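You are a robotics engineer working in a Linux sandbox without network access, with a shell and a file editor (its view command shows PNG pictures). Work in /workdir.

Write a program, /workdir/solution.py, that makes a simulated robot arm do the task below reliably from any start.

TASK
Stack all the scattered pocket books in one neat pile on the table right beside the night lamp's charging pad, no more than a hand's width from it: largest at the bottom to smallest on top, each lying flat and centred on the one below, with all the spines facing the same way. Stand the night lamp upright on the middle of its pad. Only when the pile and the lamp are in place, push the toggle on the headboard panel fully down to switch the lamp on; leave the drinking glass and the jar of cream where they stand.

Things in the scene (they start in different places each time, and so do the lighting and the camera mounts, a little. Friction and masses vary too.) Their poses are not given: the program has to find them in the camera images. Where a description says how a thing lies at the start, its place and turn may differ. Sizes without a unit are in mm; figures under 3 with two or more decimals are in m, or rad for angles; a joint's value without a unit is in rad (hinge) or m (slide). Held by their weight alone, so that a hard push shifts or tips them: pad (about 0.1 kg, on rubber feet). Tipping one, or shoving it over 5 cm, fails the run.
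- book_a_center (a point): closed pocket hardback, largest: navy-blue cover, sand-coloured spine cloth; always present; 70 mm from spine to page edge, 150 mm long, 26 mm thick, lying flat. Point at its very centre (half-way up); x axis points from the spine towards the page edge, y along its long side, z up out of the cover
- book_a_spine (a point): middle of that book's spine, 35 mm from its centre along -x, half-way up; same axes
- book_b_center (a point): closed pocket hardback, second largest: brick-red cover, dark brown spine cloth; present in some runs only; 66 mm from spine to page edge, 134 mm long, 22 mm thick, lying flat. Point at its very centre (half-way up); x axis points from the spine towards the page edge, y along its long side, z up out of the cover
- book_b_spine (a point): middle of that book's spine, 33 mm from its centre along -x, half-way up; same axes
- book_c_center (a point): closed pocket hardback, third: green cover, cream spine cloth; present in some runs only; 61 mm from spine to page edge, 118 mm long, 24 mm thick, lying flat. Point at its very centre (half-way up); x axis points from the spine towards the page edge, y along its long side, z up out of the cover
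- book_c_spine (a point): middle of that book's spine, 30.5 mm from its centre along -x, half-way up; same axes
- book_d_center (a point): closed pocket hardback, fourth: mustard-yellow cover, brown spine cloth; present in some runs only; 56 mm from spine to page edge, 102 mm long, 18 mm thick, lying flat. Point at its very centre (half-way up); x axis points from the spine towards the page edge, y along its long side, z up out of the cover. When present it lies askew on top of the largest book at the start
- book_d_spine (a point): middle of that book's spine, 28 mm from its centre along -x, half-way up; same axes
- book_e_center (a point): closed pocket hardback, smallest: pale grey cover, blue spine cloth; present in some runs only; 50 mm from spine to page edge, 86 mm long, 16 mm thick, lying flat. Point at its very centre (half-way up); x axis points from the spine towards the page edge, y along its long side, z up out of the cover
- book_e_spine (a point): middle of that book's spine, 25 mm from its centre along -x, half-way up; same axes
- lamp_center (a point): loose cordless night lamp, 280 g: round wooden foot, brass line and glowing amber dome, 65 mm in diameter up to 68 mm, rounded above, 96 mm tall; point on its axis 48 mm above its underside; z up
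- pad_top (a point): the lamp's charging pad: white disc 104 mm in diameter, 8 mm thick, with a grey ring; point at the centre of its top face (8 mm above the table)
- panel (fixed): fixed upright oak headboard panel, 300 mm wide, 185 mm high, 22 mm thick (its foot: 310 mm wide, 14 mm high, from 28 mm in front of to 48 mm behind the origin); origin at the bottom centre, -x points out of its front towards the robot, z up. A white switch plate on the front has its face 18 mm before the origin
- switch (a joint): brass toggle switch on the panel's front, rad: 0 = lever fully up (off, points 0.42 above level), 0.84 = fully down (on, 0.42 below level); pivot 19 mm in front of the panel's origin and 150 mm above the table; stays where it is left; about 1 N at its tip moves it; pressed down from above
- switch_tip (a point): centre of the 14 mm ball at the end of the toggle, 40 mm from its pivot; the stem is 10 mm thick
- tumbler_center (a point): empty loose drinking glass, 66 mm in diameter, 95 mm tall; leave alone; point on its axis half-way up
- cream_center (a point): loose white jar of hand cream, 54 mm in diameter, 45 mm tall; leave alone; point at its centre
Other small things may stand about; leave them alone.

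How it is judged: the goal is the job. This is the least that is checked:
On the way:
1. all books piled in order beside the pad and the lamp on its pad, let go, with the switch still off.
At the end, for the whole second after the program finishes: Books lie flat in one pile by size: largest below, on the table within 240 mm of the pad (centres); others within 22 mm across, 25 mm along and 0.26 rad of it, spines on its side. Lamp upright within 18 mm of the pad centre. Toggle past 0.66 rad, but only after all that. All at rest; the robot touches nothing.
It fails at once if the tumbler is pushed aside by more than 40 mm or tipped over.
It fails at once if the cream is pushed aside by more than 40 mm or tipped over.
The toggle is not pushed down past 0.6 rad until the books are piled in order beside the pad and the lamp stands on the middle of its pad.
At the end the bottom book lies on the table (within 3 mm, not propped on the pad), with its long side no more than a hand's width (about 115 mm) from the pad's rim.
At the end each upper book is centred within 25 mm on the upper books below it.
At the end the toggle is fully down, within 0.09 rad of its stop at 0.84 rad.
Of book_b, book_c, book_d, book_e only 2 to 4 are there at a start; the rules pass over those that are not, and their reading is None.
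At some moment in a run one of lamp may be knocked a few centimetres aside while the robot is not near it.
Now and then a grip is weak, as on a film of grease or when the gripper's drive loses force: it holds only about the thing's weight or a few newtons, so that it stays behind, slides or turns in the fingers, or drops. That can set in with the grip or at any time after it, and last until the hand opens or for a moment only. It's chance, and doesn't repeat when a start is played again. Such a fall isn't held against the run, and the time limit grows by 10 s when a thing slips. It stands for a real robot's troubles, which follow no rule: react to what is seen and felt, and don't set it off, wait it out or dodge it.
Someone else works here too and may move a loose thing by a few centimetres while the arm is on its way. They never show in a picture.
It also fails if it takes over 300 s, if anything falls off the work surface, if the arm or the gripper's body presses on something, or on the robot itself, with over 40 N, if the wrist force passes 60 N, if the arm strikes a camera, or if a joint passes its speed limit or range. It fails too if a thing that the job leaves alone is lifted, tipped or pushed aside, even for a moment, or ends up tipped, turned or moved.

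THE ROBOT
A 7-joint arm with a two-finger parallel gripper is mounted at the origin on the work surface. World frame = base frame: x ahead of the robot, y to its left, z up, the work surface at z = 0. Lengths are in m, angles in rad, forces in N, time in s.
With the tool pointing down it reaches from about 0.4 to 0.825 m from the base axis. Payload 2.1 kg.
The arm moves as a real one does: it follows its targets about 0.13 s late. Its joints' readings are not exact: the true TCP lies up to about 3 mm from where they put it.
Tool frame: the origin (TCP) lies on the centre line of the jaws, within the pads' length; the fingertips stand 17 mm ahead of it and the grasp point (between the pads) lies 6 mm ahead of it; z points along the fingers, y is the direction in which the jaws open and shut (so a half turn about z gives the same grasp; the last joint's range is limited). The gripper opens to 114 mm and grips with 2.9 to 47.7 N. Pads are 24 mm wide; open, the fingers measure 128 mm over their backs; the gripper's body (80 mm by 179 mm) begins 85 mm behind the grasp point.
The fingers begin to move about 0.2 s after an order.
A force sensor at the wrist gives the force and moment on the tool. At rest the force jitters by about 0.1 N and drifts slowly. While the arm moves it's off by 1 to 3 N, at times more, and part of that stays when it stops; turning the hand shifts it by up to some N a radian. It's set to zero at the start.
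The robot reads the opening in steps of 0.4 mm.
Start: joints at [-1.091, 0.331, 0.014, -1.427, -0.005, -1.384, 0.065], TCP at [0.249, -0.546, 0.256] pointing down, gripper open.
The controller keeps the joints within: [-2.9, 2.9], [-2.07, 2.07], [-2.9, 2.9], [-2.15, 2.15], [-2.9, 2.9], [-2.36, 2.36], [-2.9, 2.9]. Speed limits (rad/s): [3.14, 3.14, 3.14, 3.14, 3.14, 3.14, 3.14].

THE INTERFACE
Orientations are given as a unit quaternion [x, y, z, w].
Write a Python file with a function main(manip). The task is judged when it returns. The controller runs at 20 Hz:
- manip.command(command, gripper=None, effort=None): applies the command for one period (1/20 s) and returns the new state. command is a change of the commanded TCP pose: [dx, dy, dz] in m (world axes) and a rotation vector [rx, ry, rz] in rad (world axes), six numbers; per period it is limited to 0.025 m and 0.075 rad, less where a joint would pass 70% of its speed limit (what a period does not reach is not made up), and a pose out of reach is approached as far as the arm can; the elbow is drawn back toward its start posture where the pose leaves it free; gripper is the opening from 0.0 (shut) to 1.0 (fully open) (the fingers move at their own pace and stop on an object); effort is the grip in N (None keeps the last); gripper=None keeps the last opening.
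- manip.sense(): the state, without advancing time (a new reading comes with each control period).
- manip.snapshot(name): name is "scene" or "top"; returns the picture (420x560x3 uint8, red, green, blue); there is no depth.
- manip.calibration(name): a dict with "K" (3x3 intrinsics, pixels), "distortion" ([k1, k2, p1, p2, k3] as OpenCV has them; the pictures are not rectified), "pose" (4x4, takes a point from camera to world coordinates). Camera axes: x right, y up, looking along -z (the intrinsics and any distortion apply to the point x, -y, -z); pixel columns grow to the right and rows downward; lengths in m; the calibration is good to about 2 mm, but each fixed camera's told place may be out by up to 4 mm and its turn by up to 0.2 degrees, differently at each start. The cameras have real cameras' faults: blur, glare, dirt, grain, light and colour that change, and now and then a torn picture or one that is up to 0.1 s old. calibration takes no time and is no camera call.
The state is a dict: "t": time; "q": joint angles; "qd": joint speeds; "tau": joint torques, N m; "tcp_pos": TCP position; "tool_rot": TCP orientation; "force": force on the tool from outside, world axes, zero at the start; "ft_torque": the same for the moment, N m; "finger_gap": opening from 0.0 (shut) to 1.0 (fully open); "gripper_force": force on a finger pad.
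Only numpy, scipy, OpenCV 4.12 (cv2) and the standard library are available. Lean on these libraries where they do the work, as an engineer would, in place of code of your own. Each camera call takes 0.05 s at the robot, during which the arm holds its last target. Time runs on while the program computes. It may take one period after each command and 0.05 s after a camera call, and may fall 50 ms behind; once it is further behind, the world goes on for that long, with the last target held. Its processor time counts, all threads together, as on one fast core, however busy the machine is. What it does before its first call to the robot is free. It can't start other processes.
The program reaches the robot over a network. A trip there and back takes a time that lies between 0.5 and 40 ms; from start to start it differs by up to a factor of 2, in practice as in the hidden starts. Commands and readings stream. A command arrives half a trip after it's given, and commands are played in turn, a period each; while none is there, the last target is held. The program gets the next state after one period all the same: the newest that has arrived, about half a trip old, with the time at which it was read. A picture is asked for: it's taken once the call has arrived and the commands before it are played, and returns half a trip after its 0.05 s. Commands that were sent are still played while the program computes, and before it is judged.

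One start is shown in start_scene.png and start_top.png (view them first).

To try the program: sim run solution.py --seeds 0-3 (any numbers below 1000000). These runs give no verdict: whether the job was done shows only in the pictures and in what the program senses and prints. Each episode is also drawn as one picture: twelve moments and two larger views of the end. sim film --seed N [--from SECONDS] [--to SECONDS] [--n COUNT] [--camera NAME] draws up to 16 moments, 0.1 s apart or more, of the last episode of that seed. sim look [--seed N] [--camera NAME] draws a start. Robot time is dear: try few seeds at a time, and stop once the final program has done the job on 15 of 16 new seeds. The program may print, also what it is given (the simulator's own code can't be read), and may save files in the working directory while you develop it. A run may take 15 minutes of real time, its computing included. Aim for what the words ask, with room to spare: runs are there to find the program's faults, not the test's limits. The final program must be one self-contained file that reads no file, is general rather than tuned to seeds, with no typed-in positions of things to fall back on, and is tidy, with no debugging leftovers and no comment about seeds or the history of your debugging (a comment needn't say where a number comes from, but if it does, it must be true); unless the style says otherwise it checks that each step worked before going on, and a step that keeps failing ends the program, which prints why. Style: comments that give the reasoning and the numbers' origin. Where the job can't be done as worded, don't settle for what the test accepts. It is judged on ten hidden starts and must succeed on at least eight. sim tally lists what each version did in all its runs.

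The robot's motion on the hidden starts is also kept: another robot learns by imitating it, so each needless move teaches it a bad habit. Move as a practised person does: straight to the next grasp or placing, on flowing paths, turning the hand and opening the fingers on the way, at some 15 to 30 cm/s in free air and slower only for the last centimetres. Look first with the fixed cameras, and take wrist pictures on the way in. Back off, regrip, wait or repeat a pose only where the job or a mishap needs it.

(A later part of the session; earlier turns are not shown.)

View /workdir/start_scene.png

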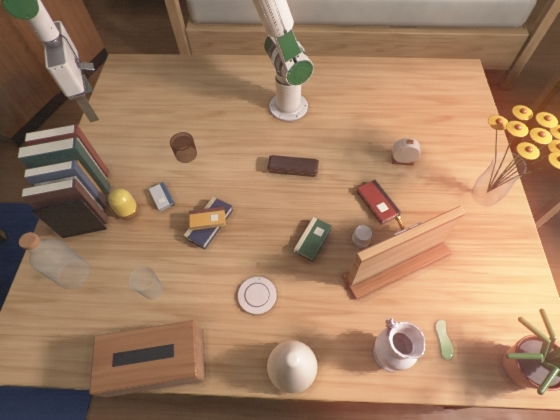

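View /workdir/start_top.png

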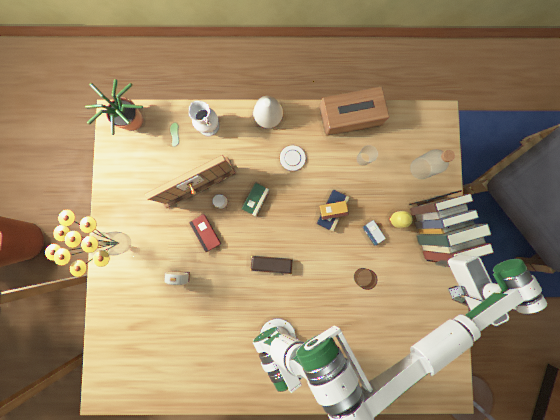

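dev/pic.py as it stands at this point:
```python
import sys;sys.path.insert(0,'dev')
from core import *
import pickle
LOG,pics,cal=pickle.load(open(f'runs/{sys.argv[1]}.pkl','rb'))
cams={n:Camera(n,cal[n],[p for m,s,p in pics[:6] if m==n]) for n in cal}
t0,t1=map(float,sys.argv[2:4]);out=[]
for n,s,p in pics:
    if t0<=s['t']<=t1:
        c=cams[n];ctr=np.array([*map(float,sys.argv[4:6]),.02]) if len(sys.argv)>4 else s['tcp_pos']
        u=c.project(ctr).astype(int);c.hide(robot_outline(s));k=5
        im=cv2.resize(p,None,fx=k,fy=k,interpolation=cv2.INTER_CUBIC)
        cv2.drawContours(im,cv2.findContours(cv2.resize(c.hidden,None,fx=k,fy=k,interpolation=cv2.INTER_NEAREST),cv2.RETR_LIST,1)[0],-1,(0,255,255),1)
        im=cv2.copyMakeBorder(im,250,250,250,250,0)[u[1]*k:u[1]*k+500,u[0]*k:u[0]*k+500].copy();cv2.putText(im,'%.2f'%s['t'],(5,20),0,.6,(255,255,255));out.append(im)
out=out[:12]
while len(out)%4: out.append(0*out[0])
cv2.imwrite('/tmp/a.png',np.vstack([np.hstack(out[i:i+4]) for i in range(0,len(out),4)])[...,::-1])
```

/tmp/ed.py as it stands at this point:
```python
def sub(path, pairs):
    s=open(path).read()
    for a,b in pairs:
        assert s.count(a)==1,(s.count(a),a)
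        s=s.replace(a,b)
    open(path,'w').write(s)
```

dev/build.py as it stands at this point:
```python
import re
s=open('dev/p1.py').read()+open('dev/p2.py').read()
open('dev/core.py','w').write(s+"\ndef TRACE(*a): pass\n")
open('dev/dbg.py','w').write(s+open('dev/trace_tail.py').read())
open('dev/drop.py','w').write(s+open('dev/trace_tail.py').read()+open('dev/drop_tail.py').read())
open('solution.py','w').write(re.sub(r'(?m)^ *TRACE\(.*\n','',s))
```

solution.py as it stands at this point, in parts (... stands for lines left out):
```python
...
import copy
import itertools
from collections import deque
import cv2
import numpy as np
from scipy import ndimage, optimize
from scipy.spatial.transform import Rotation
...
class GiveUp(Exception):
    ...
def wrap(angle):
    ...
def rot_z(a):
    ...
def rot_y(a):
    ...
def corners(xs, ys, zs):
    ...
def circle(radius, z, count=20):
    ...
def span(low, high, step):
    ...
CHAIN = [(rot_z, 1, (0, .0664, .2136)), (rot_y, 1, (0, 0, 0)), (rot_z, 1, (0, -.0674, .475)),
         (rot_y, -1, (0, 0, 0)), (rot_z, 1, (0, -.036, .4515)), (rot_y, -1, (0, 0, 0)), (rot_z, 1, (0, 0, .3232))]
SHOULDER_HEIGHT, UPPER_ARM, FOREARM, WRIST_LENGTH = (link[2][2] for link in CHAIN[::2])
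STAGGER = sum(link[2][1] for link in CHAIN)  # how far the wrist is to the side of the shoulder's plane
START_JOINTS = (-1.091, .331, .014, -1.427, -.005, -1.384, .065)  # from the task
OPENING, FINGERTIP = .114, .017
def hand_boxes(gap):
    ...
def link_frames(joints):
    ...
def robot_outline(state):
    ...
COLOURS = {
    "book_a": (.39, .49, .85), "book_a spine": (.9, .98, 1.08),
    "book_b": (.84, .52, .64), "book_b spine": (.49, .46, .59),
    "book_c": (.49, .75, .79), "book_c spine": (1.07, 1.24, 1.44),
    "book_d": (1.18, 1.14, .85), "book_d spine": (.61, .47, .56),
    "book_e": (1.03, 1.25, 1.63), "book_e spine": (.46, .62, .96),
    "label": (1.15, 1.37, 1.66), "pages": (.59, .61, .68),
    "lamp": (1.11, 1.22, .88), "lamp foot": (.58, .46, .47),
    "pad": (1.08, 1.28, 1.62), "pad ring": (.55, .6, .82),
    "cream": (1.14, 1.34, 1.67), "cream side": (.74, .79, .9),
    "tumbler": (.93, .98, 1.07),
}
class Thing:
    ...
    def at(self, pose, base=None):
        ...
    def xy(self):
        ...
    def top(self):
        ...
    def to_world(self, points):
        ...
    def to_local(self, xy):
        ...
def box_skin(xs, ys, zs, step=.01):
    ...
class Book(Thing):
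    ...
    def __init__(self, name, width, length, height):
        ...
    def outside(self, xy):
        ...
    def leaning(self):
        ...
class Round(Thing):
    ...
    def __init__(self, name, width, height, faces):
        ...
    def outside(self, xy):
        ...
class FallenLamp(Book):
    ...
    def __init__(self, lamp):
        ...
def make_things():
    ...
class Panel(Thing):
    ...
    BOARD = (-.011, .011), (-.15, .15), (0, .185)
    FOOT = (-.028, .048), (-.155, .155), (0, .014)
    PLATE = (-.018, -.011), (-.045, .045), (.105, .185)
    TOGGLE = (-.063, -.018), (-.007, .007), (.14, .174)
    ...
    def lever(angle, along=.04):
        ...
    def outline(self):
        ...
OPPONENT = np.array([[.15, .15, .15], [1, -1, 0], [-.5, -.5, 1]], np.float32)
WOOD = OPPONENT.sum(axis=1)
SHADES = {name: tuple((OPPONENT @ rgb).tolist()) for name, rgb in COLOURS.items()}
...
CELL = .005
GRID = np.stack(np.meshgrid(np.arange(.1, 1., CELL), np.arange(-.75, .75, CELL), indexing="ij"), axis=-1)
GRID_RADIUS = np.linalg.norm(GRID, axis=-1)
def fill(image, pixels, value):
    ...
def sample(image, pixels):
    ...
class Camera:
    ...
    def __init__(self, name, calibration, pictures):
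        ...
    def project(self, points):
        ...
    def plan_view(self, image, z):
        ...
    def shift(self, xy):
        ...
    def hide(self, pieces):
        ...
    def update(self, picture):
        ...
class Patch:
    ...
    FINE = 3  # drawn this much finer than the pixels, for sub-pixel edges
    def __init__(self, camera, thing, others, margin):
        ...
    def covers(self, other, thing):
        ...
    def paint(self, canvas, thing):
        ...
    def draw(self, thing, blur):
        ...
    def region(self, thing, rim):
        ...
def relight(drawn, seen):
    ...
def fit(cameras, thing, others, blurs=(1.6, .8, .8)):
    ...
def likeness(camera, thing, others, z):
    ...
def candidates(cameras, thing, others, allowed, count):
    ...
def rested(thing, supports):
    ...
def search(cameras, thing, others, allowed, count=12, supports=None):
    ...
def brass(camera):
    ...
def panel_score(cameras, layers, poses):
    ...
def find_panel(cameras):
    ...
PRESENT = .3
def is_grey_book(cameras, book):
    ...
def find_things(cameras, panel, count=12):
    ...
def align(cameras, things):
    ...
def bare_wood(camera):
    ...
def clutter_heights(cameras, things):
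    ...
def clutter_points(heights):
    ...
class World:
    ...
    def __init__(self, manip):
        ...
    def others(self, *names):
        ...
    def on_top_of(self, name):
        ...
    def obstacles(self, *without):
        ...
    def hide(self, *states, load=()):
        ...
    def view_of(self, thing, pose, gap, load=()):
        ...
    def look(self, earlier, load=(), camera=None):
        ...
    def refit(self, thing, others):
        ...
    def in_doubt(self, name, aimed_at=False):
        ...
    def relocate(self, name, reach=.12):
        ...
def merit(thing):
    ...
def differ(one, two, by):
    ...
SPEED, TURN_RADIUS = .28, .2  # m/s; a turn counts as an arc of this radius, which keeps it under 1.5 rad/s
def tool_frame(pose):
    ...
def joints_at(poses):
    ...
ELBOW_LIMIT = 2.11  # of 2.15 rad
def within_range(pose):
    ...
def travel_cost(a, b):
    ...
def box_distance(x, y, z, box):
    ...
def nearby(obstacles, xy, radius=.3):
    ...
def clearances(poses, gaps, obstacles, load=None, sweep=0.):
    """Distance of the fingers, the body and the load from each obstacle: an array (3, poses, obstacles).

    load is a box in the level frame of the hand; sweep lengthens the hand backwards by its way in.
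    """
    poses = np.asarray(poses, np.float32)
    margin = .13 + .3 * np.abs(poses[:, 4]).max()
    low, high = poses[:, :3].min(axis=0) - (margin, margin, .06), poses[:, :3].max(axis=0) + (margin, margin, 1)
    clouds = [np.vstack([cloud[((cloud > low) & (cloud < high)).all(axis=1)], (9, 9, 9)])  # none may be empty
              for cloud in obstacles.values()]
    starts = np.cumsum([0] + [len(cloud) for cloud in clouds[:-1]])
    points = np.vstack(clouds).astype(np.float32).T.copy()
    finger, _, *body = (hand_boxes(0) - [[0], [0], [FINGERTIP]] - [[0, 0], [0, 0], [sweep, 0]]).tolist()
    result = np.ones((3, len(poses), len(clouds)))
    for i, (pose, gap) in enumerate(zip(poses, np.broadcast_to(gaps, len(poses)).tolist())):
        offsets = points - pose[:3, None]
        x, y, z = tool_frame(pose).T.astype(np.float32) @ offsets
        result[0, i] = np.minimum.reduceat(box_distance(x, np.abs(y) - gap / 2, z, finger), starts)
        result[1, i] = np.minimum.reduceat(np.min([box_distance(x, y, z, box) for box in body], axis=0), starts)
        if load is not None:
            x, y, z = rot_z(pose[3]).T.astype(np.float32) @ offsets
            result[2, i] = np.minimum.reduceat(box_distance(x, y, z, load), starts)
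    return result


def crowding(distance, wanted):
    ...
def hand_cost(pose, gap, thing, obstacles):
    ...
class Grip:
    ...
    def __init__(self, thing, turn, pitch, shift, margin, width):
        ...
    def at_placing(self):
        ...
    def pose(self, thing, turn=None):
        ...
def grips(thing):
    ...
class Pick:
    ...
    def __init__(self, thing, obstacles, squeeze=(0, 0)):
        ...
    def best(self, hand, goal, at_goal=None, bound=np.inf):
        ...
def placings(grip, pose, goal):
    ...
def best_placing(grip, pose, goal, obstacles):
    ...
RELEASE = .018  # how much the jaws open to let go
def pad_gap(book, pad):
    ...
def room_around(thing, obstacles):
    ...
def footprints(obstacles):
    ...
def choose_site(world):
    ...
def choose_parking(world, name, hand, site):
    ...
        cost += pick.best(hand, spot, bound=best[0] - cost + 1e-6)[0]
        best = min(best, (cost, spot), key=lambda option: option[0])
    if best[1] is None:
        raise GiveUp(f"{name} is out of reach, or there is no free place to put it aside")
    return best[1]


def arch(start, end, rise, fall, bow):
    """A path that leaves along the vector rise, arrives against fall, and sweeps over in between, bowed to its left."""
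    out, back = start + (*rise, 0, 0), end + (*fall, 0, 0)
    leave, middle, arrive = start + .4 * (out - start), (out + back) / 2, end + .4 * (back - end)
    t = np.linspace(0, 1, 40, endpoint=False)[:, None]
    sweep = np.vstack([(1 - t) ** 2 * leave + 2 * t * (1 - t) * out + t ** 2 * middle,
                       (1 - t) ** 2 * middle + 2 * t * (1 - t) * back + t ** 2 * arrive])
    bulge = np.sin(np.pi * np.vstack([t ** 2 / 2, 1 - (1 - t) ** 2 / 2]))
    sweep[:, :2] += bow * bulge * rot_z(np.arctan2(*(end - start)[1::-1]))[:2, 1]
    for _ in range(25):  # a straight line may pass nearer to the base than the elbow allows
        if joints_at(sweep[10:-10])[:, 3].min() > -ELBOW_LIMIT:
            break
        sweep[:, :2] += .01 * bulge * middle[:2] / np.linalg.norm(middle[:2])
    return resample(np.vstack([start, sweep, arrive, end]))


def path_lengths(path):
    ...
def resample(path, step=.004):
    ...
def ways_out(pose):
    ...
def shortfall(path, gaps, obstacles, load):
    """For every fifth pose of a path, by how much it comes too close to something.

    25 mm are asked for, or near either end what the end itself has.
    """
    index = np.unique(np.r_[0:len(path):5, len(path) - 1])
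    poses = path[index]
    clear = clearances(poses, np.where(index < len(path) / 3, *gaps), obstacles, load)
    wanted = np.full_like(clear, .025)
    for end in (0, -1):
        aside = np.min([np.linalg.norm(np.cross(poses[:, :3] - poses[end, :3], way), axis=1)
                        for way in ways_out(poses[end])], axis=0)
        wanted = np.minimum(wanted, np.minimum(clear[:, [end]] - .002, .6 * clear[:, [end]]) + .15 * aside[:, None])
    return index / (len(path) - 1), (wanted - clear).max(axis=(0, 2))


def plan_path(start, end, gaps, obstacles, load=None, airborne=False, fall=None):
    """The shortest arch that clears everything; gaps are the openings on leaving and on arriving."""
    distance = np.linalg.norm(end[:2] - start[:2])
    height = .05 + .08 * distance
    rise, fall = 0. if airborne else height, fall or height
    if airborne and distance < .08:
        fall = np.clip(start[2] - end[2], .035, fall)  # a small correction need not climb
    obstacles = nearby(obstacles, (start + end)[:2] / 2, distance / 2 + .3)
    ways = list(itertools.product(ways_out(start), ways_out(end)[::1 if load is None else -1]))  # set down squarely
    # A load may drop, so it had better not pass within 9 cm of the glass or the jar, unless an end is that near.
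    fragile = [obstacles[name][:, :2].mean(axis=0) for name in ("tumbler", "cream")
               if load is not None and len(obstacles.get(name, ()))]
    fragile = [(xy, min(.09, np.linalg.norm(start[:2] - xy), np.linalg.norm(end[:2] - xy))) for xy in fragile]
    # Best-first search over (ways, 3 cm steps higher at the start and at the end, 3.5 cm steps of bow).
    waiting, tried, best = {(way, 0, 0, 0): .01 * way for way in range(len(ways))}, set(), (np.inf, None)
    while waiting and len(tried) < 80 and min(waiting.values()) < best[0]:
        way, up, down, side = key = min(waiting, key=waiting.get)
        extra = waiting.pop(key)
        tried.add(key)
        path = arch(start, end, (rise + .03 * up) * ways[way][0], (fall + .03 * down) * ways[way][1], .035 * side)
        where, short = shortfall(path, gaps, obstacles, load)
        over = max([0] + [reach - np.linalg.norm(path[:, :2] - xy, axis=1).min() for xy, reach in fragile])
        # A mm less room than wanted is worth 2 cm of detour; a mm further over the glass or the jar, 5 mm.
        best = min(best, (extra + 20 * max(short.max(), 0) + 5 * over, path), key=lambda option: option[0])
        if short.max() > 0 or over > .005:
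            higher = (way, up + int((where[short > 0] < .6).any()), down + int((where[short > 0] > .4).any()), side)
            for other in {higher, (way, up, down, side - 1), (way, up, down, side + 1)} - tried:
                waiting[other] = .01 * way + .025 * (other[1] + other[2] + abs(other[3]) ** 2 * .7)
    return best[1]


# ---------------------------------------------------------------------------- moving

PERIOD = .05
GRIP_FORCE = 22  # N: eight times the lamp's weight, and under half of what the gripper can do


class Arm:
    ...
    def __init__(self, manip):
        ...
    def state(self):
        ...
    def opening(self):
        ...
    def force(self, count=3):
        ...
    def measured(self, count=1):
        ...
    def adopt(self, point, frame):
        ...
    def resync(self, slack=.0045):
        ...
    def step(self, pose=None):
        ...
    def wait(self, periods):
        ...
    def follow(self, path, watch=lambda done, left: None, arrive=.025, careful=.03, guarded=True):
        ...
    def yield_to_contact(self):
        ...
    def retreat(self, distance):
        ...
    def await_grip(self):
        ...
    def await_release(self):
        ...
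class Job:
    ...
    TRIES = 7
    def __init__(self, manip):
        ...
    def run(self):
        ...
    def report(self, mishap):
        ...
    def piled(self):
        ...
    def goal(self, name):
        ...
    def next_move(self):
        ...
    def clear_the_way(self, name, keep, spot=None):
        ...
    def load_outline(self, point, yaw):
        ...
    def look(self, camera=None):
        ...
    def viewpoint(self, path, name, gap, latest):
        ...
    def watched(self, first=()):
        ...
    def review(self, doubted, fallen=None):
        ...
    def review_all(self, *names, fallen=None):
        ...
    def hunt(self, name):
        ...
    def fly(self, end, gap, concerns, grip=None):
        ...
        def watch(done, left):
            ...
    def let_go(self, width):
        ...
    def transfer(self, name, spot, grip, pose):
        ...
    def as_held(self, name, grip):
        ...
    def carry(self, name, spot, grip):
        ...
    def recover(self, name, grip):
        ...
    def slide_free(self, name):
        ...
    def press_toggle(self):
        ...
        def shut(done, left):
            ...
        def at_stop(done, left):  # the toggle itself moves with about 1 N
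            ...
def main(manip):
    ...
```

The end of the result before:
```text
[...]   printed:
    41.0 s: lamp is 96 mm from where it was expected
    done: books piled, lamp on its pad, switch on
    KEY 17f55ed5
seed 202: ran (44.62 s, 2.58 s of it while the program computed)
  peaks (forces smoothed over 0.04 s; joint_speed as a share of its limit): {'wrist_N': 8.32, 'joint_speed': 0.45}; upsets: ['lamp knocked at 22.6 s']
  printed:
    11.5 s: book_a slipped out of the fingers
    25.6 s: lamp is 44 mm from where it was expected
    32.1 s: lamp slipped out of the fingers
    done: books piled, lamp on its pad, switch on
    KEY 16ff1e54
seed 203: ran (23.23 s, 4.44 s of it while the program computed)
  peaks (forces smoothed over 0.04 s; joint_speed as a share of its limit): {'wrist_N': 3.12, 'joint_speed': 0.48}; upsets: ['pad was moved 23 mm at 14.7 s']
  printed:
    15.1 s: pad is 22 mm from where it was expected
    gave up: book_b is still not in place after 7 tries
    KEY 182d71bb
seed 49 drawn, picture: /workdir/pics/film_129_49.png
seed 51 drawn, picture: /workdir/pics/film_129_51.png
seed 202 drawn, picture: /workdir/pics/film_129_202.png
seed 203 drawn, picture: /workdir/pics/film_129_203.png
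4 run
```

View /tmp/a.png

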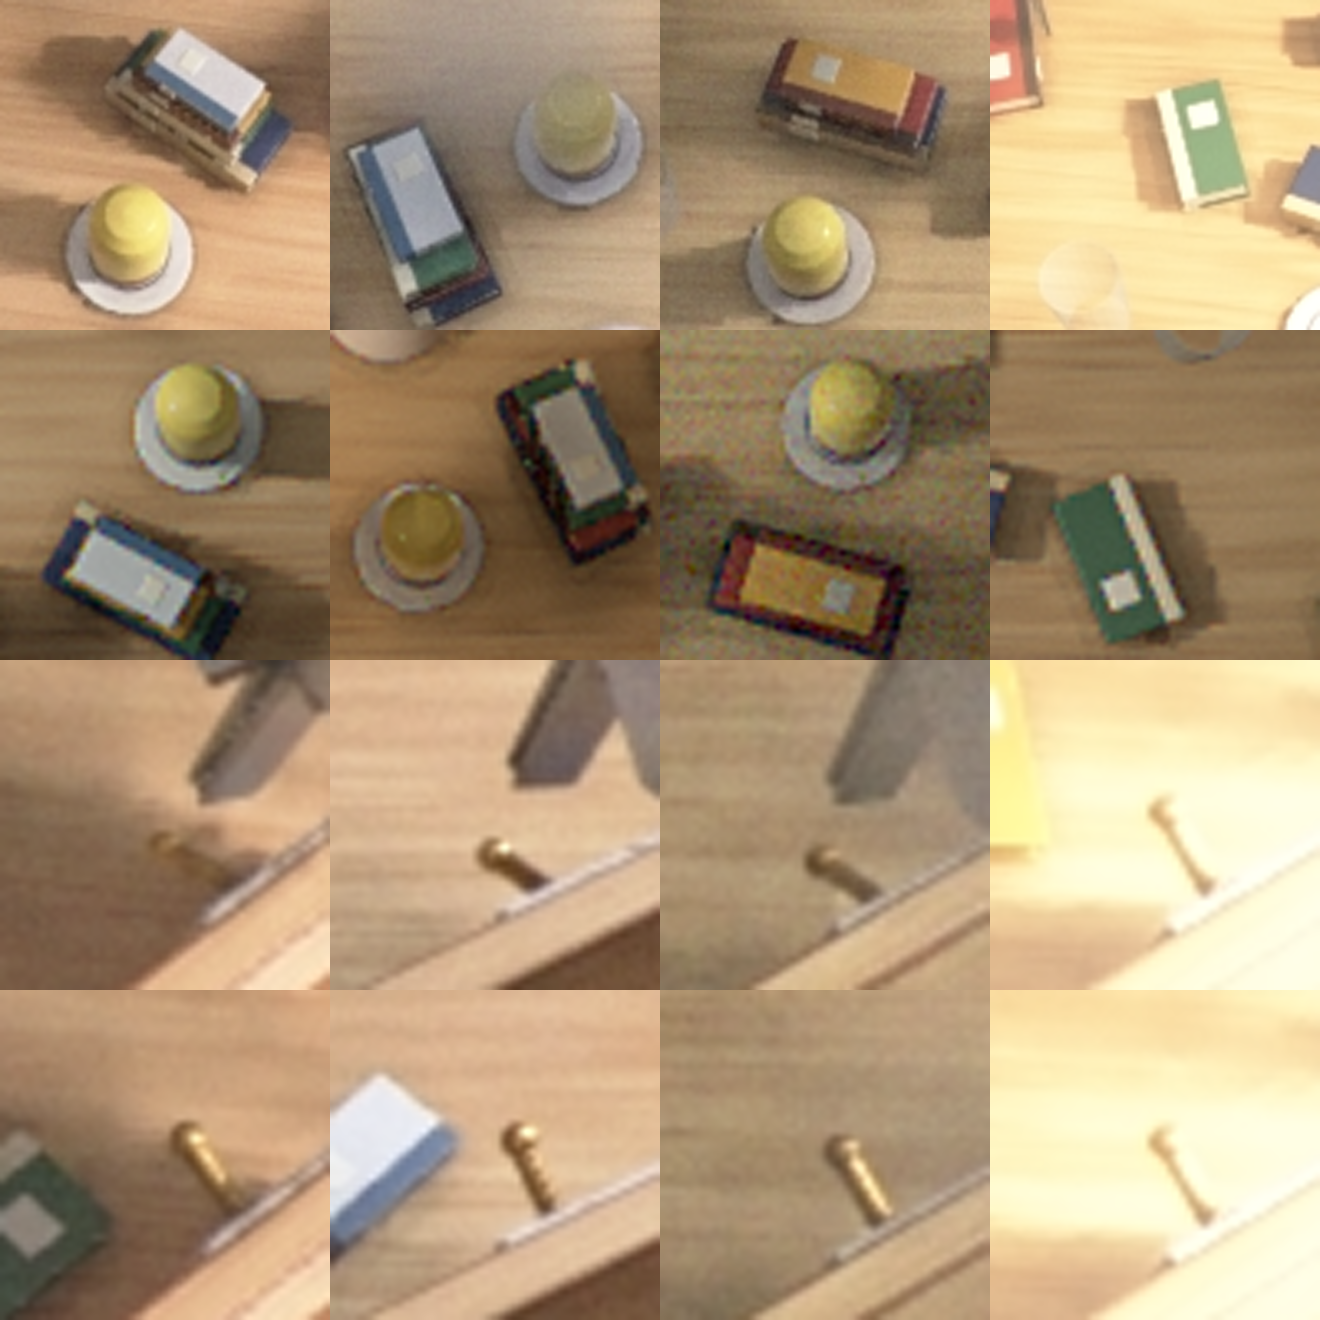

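```bash
cd /workdir; export OMP_NUM_THREADS=1; python3 dev/an.py 182d71bb 13 21 | grep -v "offset\|path"; python3 dev/pic.py 182d71bb 17 20; cp /tmp/a.png /tmp/b.png; echo; python3 dev/an.py 16a115d4 13 24 | grep -v "doubt"; sim film --seed 49 --from 16 --to 21 --n 12 --camera top
```

View /tmp/b.png

View /tmp/p.png

```text
15.00 doubt pad 1 d [-10.1  18.7   0. ] z 0.000 q 0.94 sh 0.52
15.23 relocate pad 2 d [-11.6  19.2   0. ] z 0.000 q 0.92 sh 1.00
15.23 flown ['doubt']
15.43 doubt pad 1 d [-1.1  0.4  0. ] z 0.000 q 0.94 sh 1.00
15.43 doubt book_e 1 d [ 4.7  2.7 -0.1] z 0.000 q 0.68 sh 1.00
16.18 flown [None]
16.23 plan book_b 2.9 {'pitch': 0.0, 'shift': 0.0, 'gap': 0.092} (np.float64(0.0), 'book_c')
18.58 doubt book_b 1 d [-0.7 -0.   0. ] z 0.000 q 0.83 sh 0.75
18.58 doubt book_d 1 d [-1.1 -1.7 -2.6] z 0.000 q 0.53 sh 1.00
18.63 doubt book_a 1 d [ 1.4 -1.3  0.2] z 0.000 q 0.69 sh 1.00
18.63 doubt lamp 1 d [-2.6 -1.7  0. ] z 0.000 q 0.19 sh 1.00
19.01 relocate lamp 2 d [-3.1 -1.1  0. ] z 0.000 q 0.51 sh 1.00
19.01 flown ['doubt']
19.01 plan book_b 2.2 {'pitch': 0.0, 'shift': 0.0, 'gap': 0.092} (np.float64(0.0), 'book_c')
19.15 doubt book_b 1 d [-1.5 -0.3  0.1] z 0.000 q 0.81 sh 0.92
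19.15 doubt lamp 1 d [ 0.5 -1.2  0. ] z 0.000 q 0.18 sh 1.00
19.44 relocate lamp 2 d [ 0.3 -0.1  0. ] z 0.000 q 0.51 sh 1.00
19.44 flown ['doubt']
19.44 plan book_b 2.2 {'pitch': 0.0, 'shift': 0.0, 'gap': 0.092} (np.float64(0.0), 'book_c')
19.58 doubt book_b 1 d [-1.5 -0.3  0.1] z 0.000 q 0.80 sh 0.90
19.58 doubt lamp 1 d [ 0.4 -0.8  0. ] z 0.000 q 0.19 sh 1.00
19.92 relocate lamp 2 d [0.  0.4 0. ] z 0.000 q 0.52 sh 1.00
19.92 flown ['doubt']
19.92 plan book_b 2.2 {'pitch': 0.0, 'shift': 0.0, 'gap': 0.092} (np.float64(0.0), 'book_c')
20.07 doubt book_b 1 d [-1.5 -0.5  0.3] z 0.000 q 0.80 sh 0.89
20.07 doubt lamp 1 d [ 0.  -1.1  0. ] z 0.000 q 0.19 sh 1.00
20.38 relocate lamp 2 d [ 0.1 -0.1  0. ] z 0.000 q 0.53 sh 1.00
20.38 flown ['doubt']
20.38 plan book_b 2.2 {'pitch': 0.0, 'shift': 0.0, 'gap': 0.092} (np.float64(0.0), 'book_c')
20.52 doubt book_b 1 d [-1.4 -0.5  0.4] z 0.000 q 0.80 sh 0.89
20.52 doubt lamp 1 d [ 0.3 -1.4  0. ] z 0.000 q 0.18 sh 1.00
20.82 relocate lamp 2 d [-0.1 -0.   0. ] z 0.000 q 0.52 sh 1.00
20.82 flown ['doubt']
20.82 plan book_b 2.2 {'pitch': 0.0, 'shift': 0.0, 'gap': 0.092} (np.float64(0.0), 'book_c')
20.98 doubt book_b 1 d [-1.4 -0.5  0.4] z 0.000 q 0.80 sh 0.88
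20.98 doubt lamp 1 d [ 0.1 -1.   0. ] z 0.000 q 0.19 sh 1.00

15.39 flown [None]
15.94 offset [array([ 0.001, -0.001,  0.   ]), array([-0.001, -0.001,  0.   ])]
16.88 path [np.float64(0.9813501037243235), 80]
17.73 flown ['contact']
19.01 path [np.float64(0.5625772899858721), 80]
19.31 flown ['contact']
20.51 path [np.float64(0.42012820837064313), 80]
picture: /workdir/pics/part_2_49.png
```

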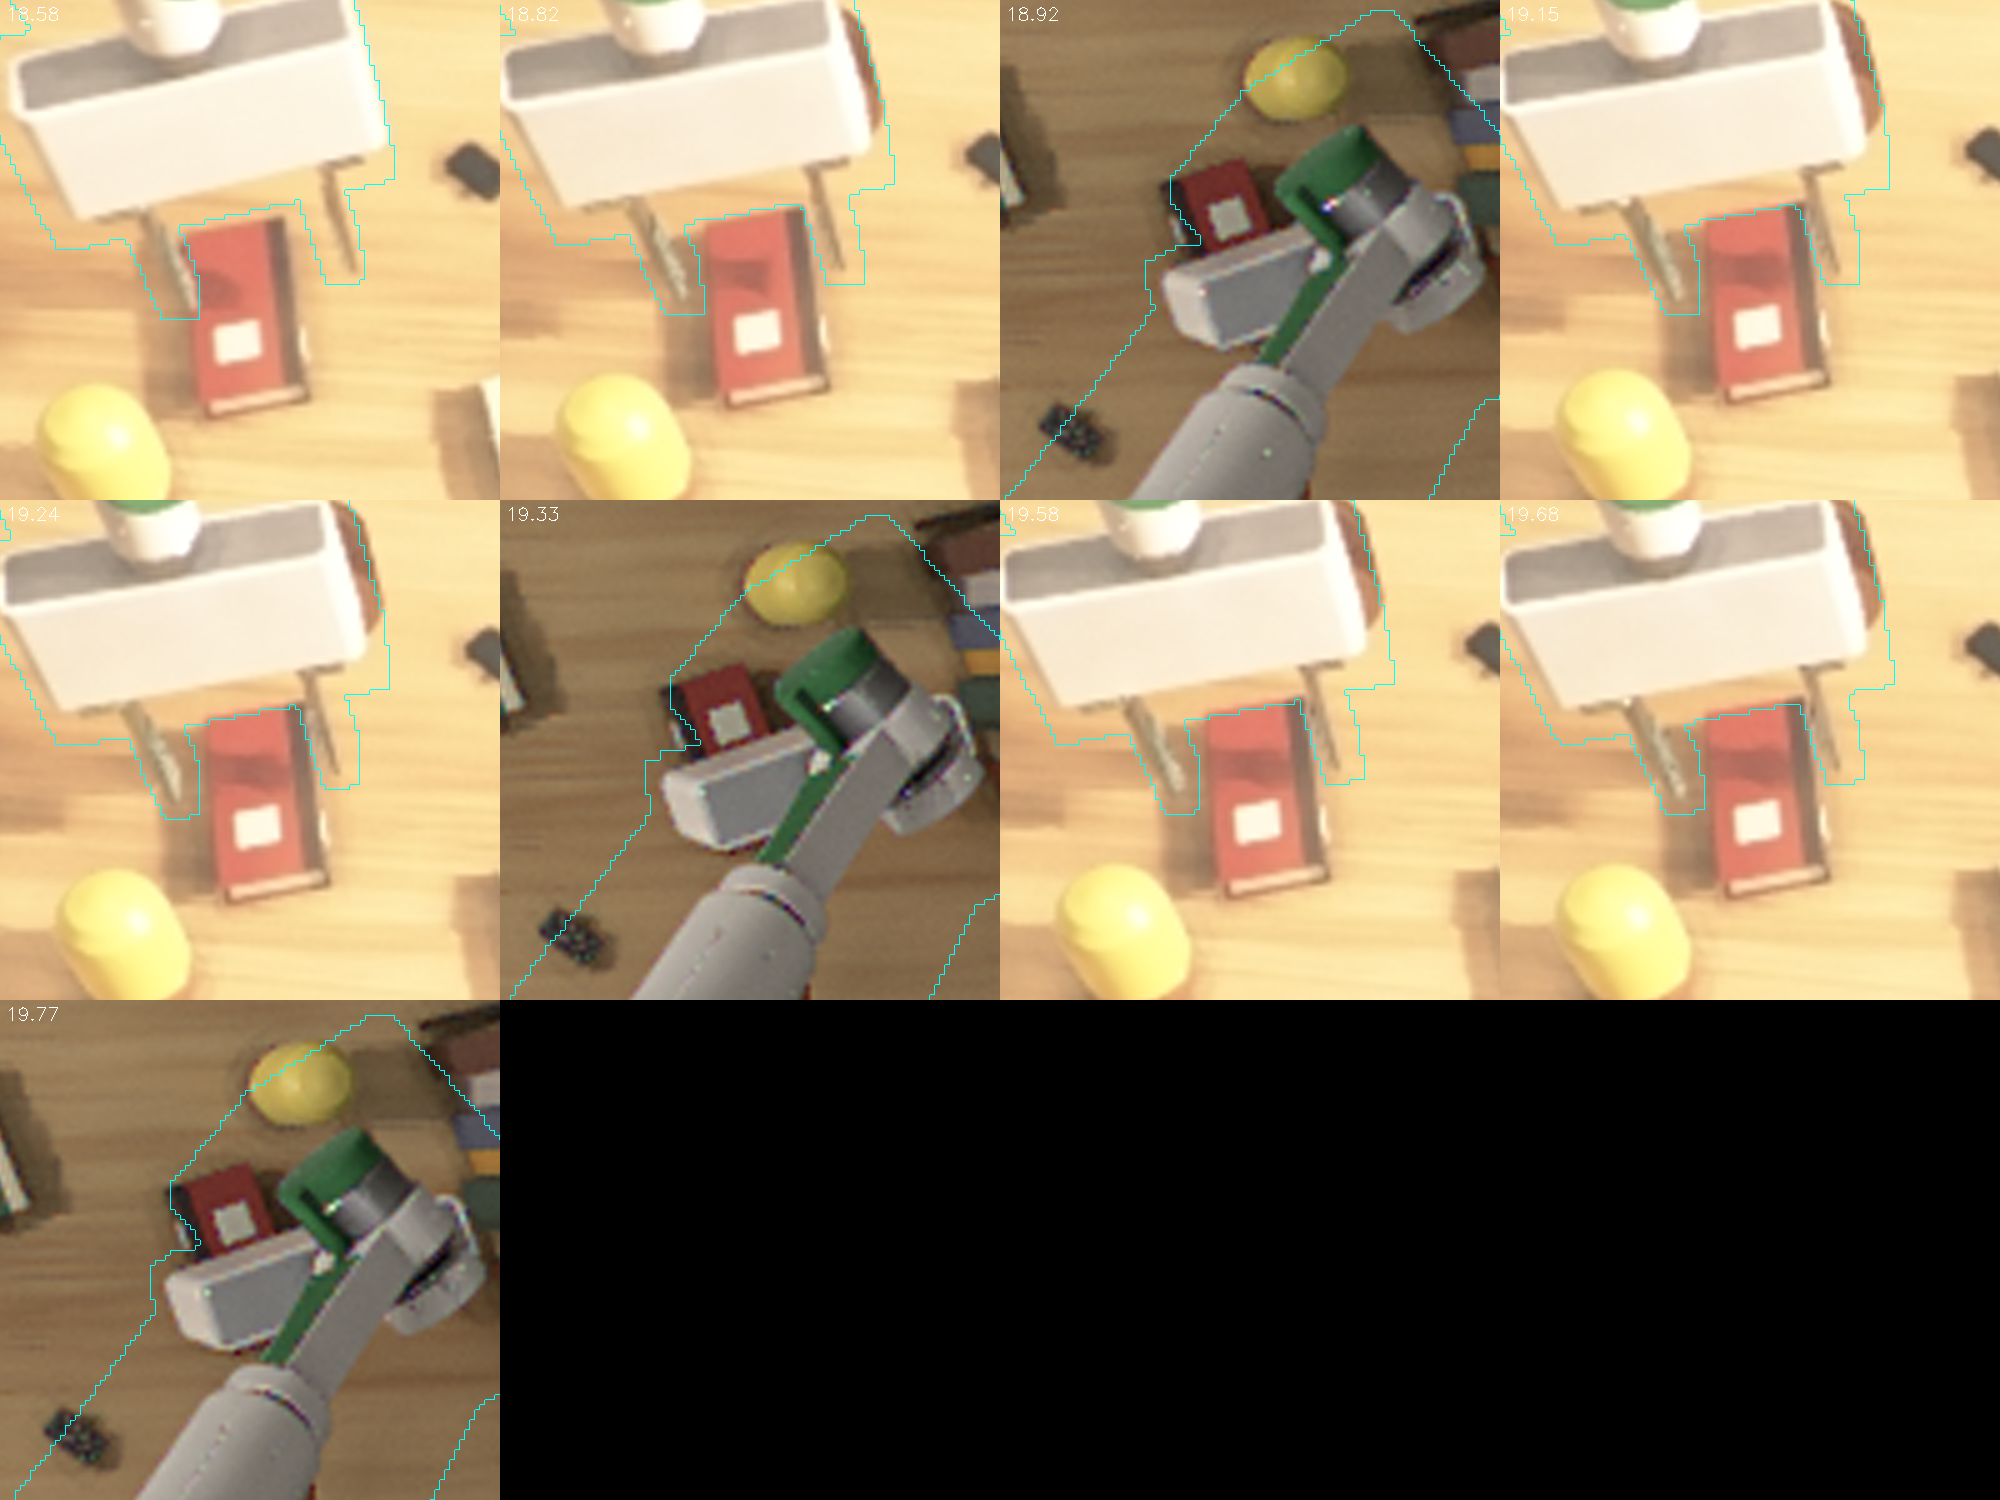

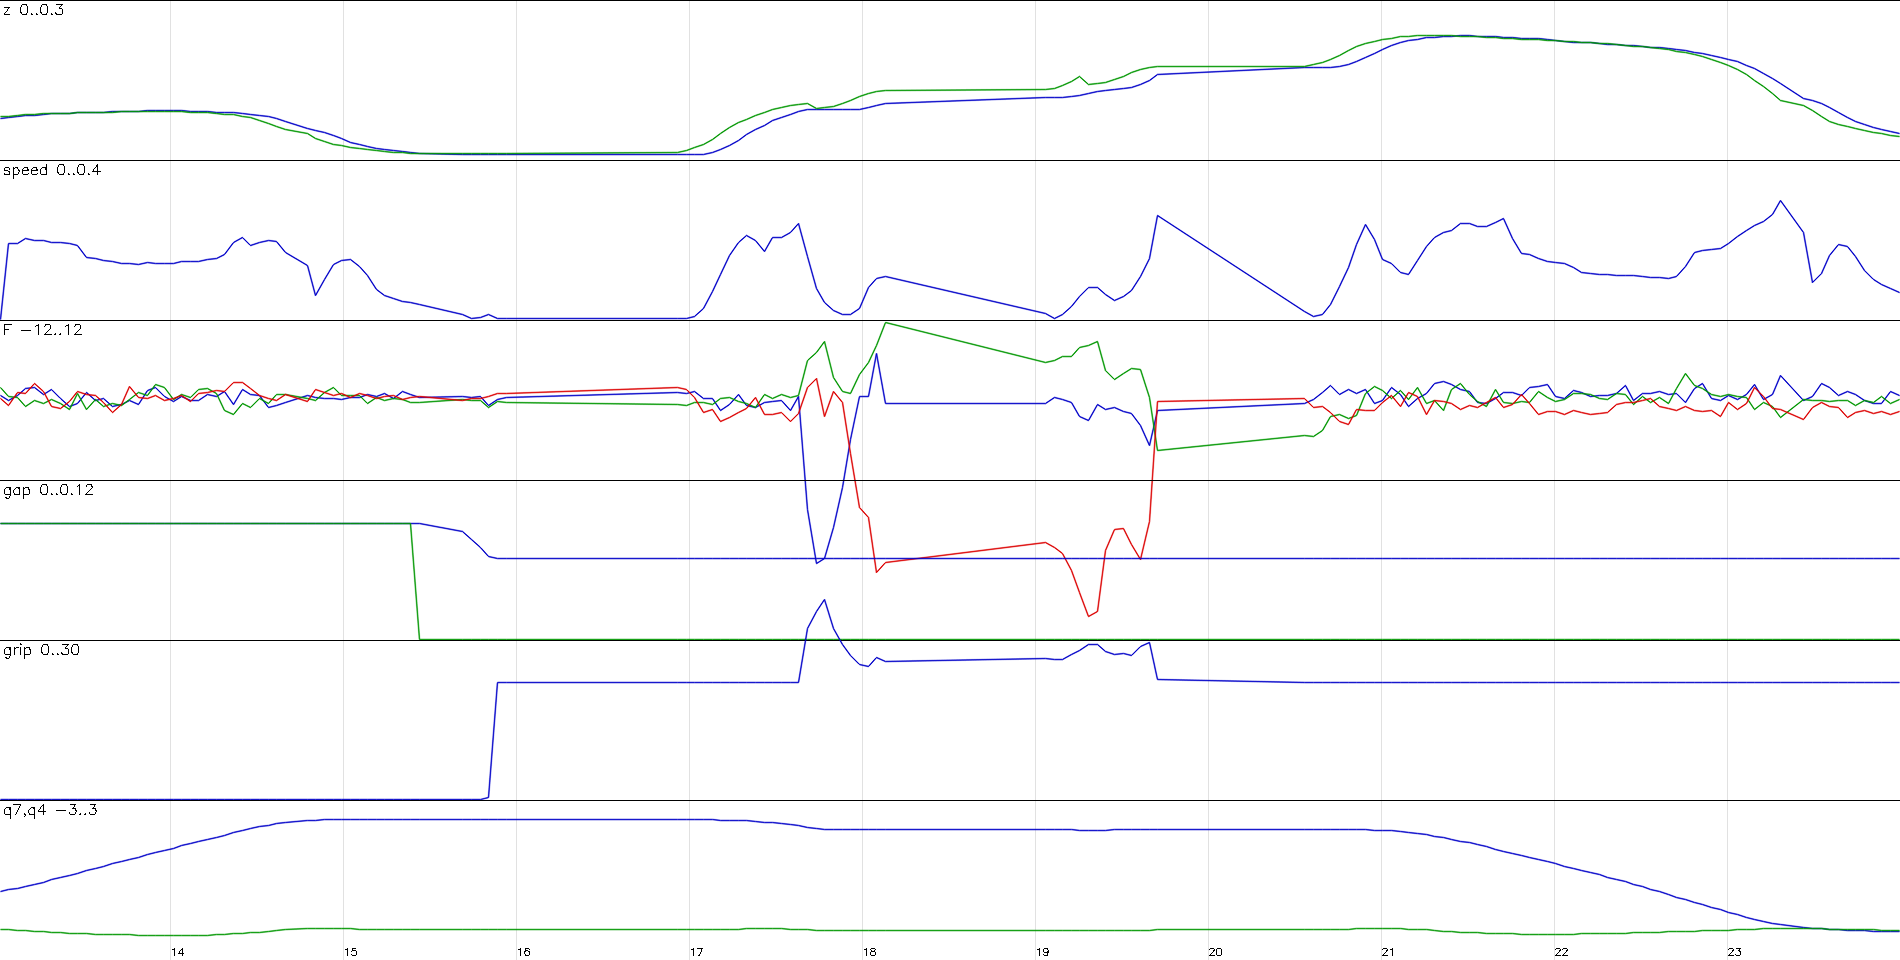

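View /workdir/pics/part_2_49.png

```bash
cd /workdir; cat dev/dry.py | sed -n 11,45p
```

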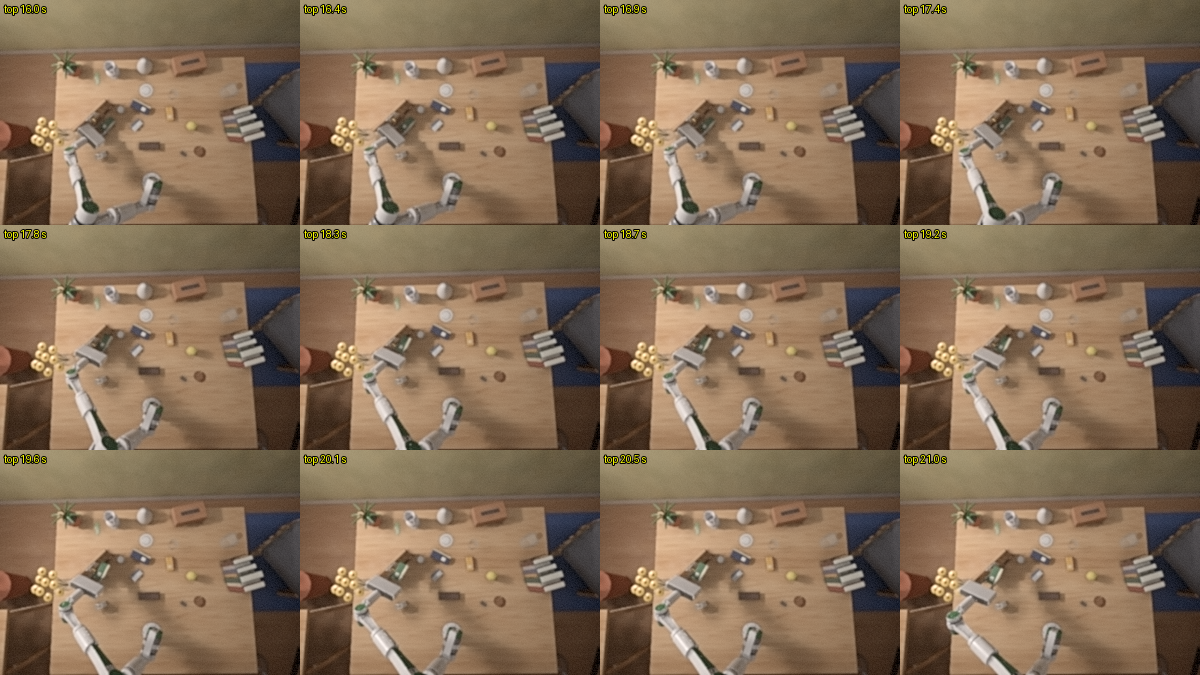

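```text
def dry(seed):
    j=Job(M(pickle.load(open(f'data/s{seed}.pkl','rb'))));w=j.world;out=[];T=[];tot=0
    while len(out)<12:
        t=time.process_time();m=j.next_move()
        if not m:break
        name,spot,grip,pose=m;L.clear()
        p=plan_path(j.arm.pose,pose,(grip.gap,grip.gap),w.obstacles(),None,not out);T.append(time.process_time()-t);a=L[-1]
        cf=clearances([pose],grip.gap,{k:c[c[:,2]>w.things[name].base+.003] for k,c in w.obstacles(name).items()},sweep=.06)[:2,0];names=list(w.obstacles(name))
        j.arm.pose=pose;g=j.as_held(name,grip);goal=spot or j.goal(name);t=time.process_time()
        c,place=best_placing(g,pose,goal,w.obstacles())
        q=plan_path(pose,place,(g.width,)*2,w.obstacles(),j.load);b=L[-1];T.append(time.process_time()-t)
        cp=clearances([place],g.width+RELEASE,{k:c[c[:,2]>goal.base+.003] for k,c in w.obstacles(name).items()},sweep=.06)[:2,0]
        tot+=path_lengths(p)[-1]+path_lengths(q)[-1]
        s=name[-1]+('P' if spot else '')
        if grip.cost: s+='(p%.2f s%d m%d)'%(grip.pitch,grip.shift*1e3,(grip.gap-grip.width)*500+.1)
        for tag,x in(('',cf),('@',cp)):
            if x.min()<.013: s+='[%s%s %s %d]'%(tag,'FB'[x.min(1).argmin()],names[x.min(0).argmin()],x.min()*1e3)
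        for x in(a,b):
            pass
        out.append(s);w.held=j.load=None;w.things[name]=goal;j.arm.pose=place
    print(seed,' '.join(out),'gap %.0f L %.1f t %.2f %.2f'%(pad_gap(j.site,w.things['pad'])*1e3,tot,T[0],max(T[1:])),flush=True)
for s in range(int(sys.argv[1]),int(sys.argv[2])):
    try: dry(s)
    except GiveUp as e: print(s,'GIVEUP',e)
```

```bash
cd /workdir; export OMP_NUM_THREADS=1; cat > dev/cache.py <<'EOF'
"""Cache the planner's path queries for all saved starts."""
import sys,pickle;sys.path.insert(0,'dev')
import core;from core import *
class M:
    def __init__(s,d): s.d=d;s.i=0
    def snapshot(s,n): s.i+=1;return s.d[n][s.i%3]
    def calibration(s,n): return s.d[n+'_cal']
    def sense(s): return s.d['s']
    def command(s,*a,**k): return s.d['s']
Q=[]
for seed in [*range(96),203]:
    j=Job(M(pickle.load(open(f'data/s{seed}.pkl','rb'))));w=j.world;n=0;gap=OPENING
    f32=lambda o:{k:v.astype(np.float32) for k,v in o.items()}
    while n<12 and (m:=j.next_move()):
        name,spot,grip,pose=m
        Q.append((seed,'to '+name,(j.arm.pose,pose,(gap,grip.gap),f32(w.obstacles()),None,n==0)))
        j.arm.pose=pose;g=j.as_held(name,grip);goal=spot or j.goal(name)
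        c,place=best_placing(g,pose,goal,w.obstacles())
        Q.append((seed,'with '+name,(pose,place,(g.width,)*2,f32(w.obstacles()),j.load,False)))
        n+=1;w.held=j.load=None;w.things[name]=goal;j.arm.pose=place;gap=g.width+RELEASE
pickle.dump(Q,open('/tmp/Q.pkl','wb'))
EOF
cat > dev/paths.py <<'EOF'
import sys,pickle,time;sys.path.insert(0,'dev')
import core;from core import *
L=[];core.TRACE=lambda *a:L.append(a);T=[];tot=0
for seed,what,q in pickle.load(open('/tmp/Q.pkl','rb')):
    t=time.process_time();p=plan_path(*q);T.append(time.process_time()-t);tot+=path_lengths(p)[-1]
    where,short=shortfall(p,q[2],q[3],q[4])
    if short.max()>.003 or T[-1]>.35:
        i=np.r_[0:len(p):3];c=clearances(p[i],np.where(i<len(p)/3,*q[2]),q[3],q[4]);c[:,:4]=1;c[:,-4:]=1;k=np.unravel_index(c.argmin(),c.shape)
        print(seed,what,'short %.0f at %.2f'%(short.max()*1e3,where[short.argmax()]),'min %.0f'%(c.min()*1e3),'FBL'[k[0]],list(q[3])[k[2]],'t %.2f'%T[-1],L[-1][2:])
print(len(T),np.mean(T),np.percentile(T,95),tot)
EOF
python3 dev/cache.py; python3 dev/paths.py
```

```text
1 with lamp short 1 at 0.66 min 24 B clutter t 0.42 (30,)
2 with book_e short -2 at 1.00 min 31 B panel t 1.31 (80,)
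2 with lamp short -2 at 1.00 min 23 L tumbler t 0.87 (53,)
3 with book_a short -0 at 0.19 min 7 L clutter t 0.99 (50,)
3 with lamp short -0 at 0.23 min 25 L tumbler t 0.45 (35,)
4 with book_a short -2 at 0.72 min 27 L tumbler t 0.97 (33,)
4 with lamp short -2 at 1.00 min 29 L tumbler t 0.47 (15,)
5 to book_c short -1 at 0.76 min 24 F book_c t 0.40 (17,)
5 with book_c short -2 at 0.16 min 24 B panel t 1.72 (44,)
9 with book_d short -2 at 0.00 min 30 L tumbler t 0.38 (19,)
9 with book_a short -4 at 0.19 min 28 L tumbler t 1.72 (52,)
10 with book_d short -2 at 1.00 min 38 L lamp t 1.29 (80,)
10 with lamp short -1 at 0.67 min 25 B clutter t 0.49 (31,)
11 with lamp short -2 at 1.00 min 35 L tumbler t 0.38 (27,)
12 with book_e short -2 at 1.00 min 34 L tumbler t 0.42 (21,)
12 with lamp short -2 at 1.00 min 31 L tumbler t 0.51 (37,)
13 with lamp short -1 at 0.28 min 25 L tumbler t 0.71 (51,)
14 with book_a short 0 at 0.20 min 21 B panel t 1.70 (80,)
15 with lamp short -2 at 1.00 min 23 L tumbler t 1.28 (61,)
18 with lamp short -2 at 1.00 min 24 L tumbler t 0.58 (58,)
25 with book_e short -2 at 1.00 min 26 B panel t 0.68 (35,)
26 with book_a short 3 at 0.84 min 15 B clutter t 1.62 (80,)
26 with book_d short -2 at 1.00 min 28 L tumbler t 1.42 (73,)
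28 with book_a short -4 at 0.69 min 29 L clutter t 1.84 (80,)
28 with book_d short -2 at 1.00 min 27 L clutter t 0.89 (61,)
28 with book_e short -2 at 1.00 min 32 L cream t 1.77 (74,)
31 with book_d short -2 at 0.00 min 37 F cream t 0.50 (49,)
32 with lamp short -2 at 1.00 min 31 L tumbler t 0.78 (65,)
36 with lamp short 1 at 0.22 min 17 L tumbler t 0.49 (43,)
38 with book_d short -2 at 0.00 min 24 L clutter t 0.93 (80,)
38 to book_a short 4 at 0.88 min 10 B panel t 1.18 (80,)
38 with book_a short -3 at 0.95 min 22 B panel t 0.69 (32,)
38 with lamp short -0 at 0.69 min 25 L tumbler t 0.36 (37,)
49 with book_c short 36 at 0.29 min -16 B panel t 1.80 (80,)
51 with book_c short -2 at 1.00 min 32 L tumbler t 0.62 (45,)
51 with book_e short -2 at 1.00 min 19 B panel t 1.51 (63,)
53 with book_d short -2 at 1.00 min 27 B panel t 0.82 (38,)
60 with lamp short -2 at 1.00 min 32 L tumbler t 0.58 (32,)
61 with book_c short -2 at 1.00 min 25 L cream t 0.72 (38,)
61 with lamp short -2 at 1.00 min 38 L book_e t 0.65 (32,)
66 with book_e short -2 at 1.00 min 21 L book_d t 0.35 (13,)
67 with book_a short -10 at 0.78 min 32 B panel t 1.54 (66,)
68 with book_e short -2 at 1.00 min 27 L clutter t 0.56 (17,)
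69 with lamp short -2 at 0.65 min 19 L clutter t 0.48 (30,)
79 with book_a short -7 at 0.75 min 27 B clutter t 0.44 (32,)
82 with lamp short -2 at 1.00 min 36 L tumbler t 0.38 (25,)
83 with lamp short 1 at 0.18 min 13 L tumbler t 0.46 (30,)
87 with lamp short -2 at 1.00 min 27 B clutter t 0.43 (29,)
89 with book_e short -2 at 1.00 min 27 L panel t 1.29 (71,)
89 with lamp short -2 at 1.00 min 33 B clutter t 0.48 (17,)
92 with book_a short -9 at 0.00 min 23 B panel t 0.62 (52,)
93 with book_a short -9 at 0.14 min 30 L cream t 0.37 (32,)
1154 0.0705481897452342 0.29155479619999874 555.9113874916563
```

```bash
cd /workdir; export OMP_NUM_THREADS=1; cat > /tmp/e1.py <<'EOF'
import sys;sys.path.insert(0,'/tmp')
from ed import sub
s=open('dev/p2.py').read()
a=s.index('def plan_path(');b=s.index('# ---------------------------------------------------------------------------- moving')
new='''def away_from(cloud, pose):
    """Level unit vector from the lower part of a tall thing to the pose, or zero if that is over 15 cm off."""
    offsets = (pose[:3] - cloud[(cloud[:, 2] > .03) & (cloud[:, 2] < .1)]) * (1, 1, 0)
    distances = np.linalg.norm(offsets, axis=1)
    return offsets[distances.argmin()] / distances.min() if distances.min(initial=1) < .15 else np.zeros(3)


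def plan_path(start, end, gaps, obstacles, load=None, airborne=False, fall=None):
    """The shortest arch that clears everything; gaps are the openings on leaving and on arriving."""
    distance = np.linalg.norm(end[:2] - start[:2])
    height = .05 + .08 * distance
    rise, fall = 0. if airborne else height, fall or height
    if airborne and distance < .08:
        fall = np.clip(start[2] - end[2], .035, fall)  # a small correction need not climb
    obstacles = nearby(obstacles, (start + end)[:2] / 2, distance / 2 + .3)
    ways = list(itertools.product(ways_out(start), ways_out(end)[::1 if load is None else -1]))  # set down squarely
    # Beside the panel there is no room to turn and the toggle overhangs, so the hand may swing out from it.
    aways = np.array([away_from(obstacles["panel"], pose) for pose in (start, end)])

    def shape(way, side, up, down, out):
        return arch(start, end, (rise + .03 * up) * ways[way][0], (fall + .03 * down) * ways[way][1],
                    .035 * side, .04 * out * aways)

    # A load may drop, so it had better not pass within 9 cm of the glass or the jar, unless an end is that near.
    fragile = [obstacles[name][:, :2].mean(axis=0) for name in ("tumbler", "cream")
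               if load is not None and len(obstacles.get(name, ()))]
    waiting, tried, best = {}, set(), (np.inf, None)
    for side in range(-4, 5):
        tracks = [np.linalg.norm(shape(0, side, 0, 0, 0)[:, :2] - xy, axis=1) for xy in fragile]
        over = max((min(.09, track[0], track[-1]) - track.min() for track in tracks), default=0)
        waiting |= {(way, side, 0, 0, 0): .01 * way + .018 * side ** 2 + 5 * max(over, 0) for way in range(len(ways))}
    # Best-first search. Costs are lengths of detour: a mm less room than wanted is worth 2 cm.
    while waiting and len(tried) < 60 and min(waiting.values()) < best[0]:
        way, side, up, down, out = key = min(waiting, key=waiting.get)
        detour, path = waiting.pop(key), shape(*key)
        tried.add(key)
        where, short = shortfall(path, gaps, obstacles, load)
        best = min(best, (detour + 20 * max(short.max(), 0), path), key=lambda option: option[0])
        early, late = where[short > 0].min(initial=1) < .6, where[short > 0].max(initial=0) > .4
        others = [(way, side, up + early, down + late, out), (way, side, up, down, out + aways[[early, late]].any())]
        for other in set(others) - tried:  # the more room was lacking, the less one step is likely to be enough
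            waiting[other] = detour + .025 * (sum(other) - sum(key)) + 2 * short.max()
    TRACE("path", best[0], len(tried))
    return best[1]


'''
open('dev/p2.py','w').write(s[:a]+new+s[b:])
sub('dev/p2.py',[('''def arch(start, end, rise, fall, bow):
    """A path that leaves along the vector rise, arrives against fall, and sweeps over in between, bowed to its left."""
    out, back = start + (*rise, 0, 0), end + (*fall, 0, 0)
    leave, middle, arrive = start + .4 * (out - start), (out + back) / 2, end + .4 * (back - end)
''','''def arch(start, end, rise, fall, bow, swings):
    """A path that leaves along the vector rise, arrives against fall, and sweeps over in between.

    It is bowed to its left, and its two shoulders are displaced by the vectors swings.
    """
    leave, arrive = start + (*(.4 * rise), 0, 0), end + (*(.4 * fall), 0, 0)
    out, back = start + (*(rise + swings[0]), 0, 0), end + (*(fall + swings[1]), 0, 0)
    middle = (out + back) / 2
'''),
('''    clear = clearances(poses, np.where(index < len(path) / 3, *gaps), obstacles, load)
''','''    gaps = np.where(index < len(path) / 3, *gaps)
    clear = np.concatenate([clearances(poses[i:i + 8], gaps[i:i + 8], obstacles, load)  # a short stretch has few points near it
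                            for i in range(0, len(poses), 8)], axis=1)
'''),
('margin = .13 + .3 *','margin = .15 + .3 *'),
])
EOF
python3 /tmp/e1.py; python3 dev/build.py; python3 dev/paths.py
```

```text
3 with book_a short 11 at 0.24 min -1 L clutter t 0.98 (60,)
4 with book_a short -2 at 0.72 min 27 L tumbler t 0.78 (36,)
9 to book_a short -4 at 0.00 min 30 F tumbler t 0.52 (25,)
9 with book_a short -4 at 0.18 min 29 L tumbler t 1.14 (41,)
10 with book_d short -2 at 1.00 min 35 L clutter t 0.39 (19,)
26 with book_a short -4 at 0.74 min 27 B clutter t 1.06 (43,)
28 with book_a short 10 at 0.71 min 14 L clutter t 1.26 (60,)
38 with book_d short 34 at 0.67 min -9 L panel t 0.82 (60,)
38 to book_a short 11 at 0.45 min 13 B panel t 1.15 (60,)
46 with lamp short 3 at 0.70 min 21 L tumbler t 0.03 (3,)
49 with book_c short 36 at 0.29 min -16 B panel t 1.31 (60,)
51 to book_e short 0 at 0.82 min 19 B panel t 0.35 (26,)
69 with lamp short 3 at 0.70 min 22 L tumbler t 0.05 (4,)
89 with book_e short 4 at 0.42 min 21 L panel t 1.34 (60,)
1154 0.04016652920797229 0.11787660939999783 554.8409129909114
```

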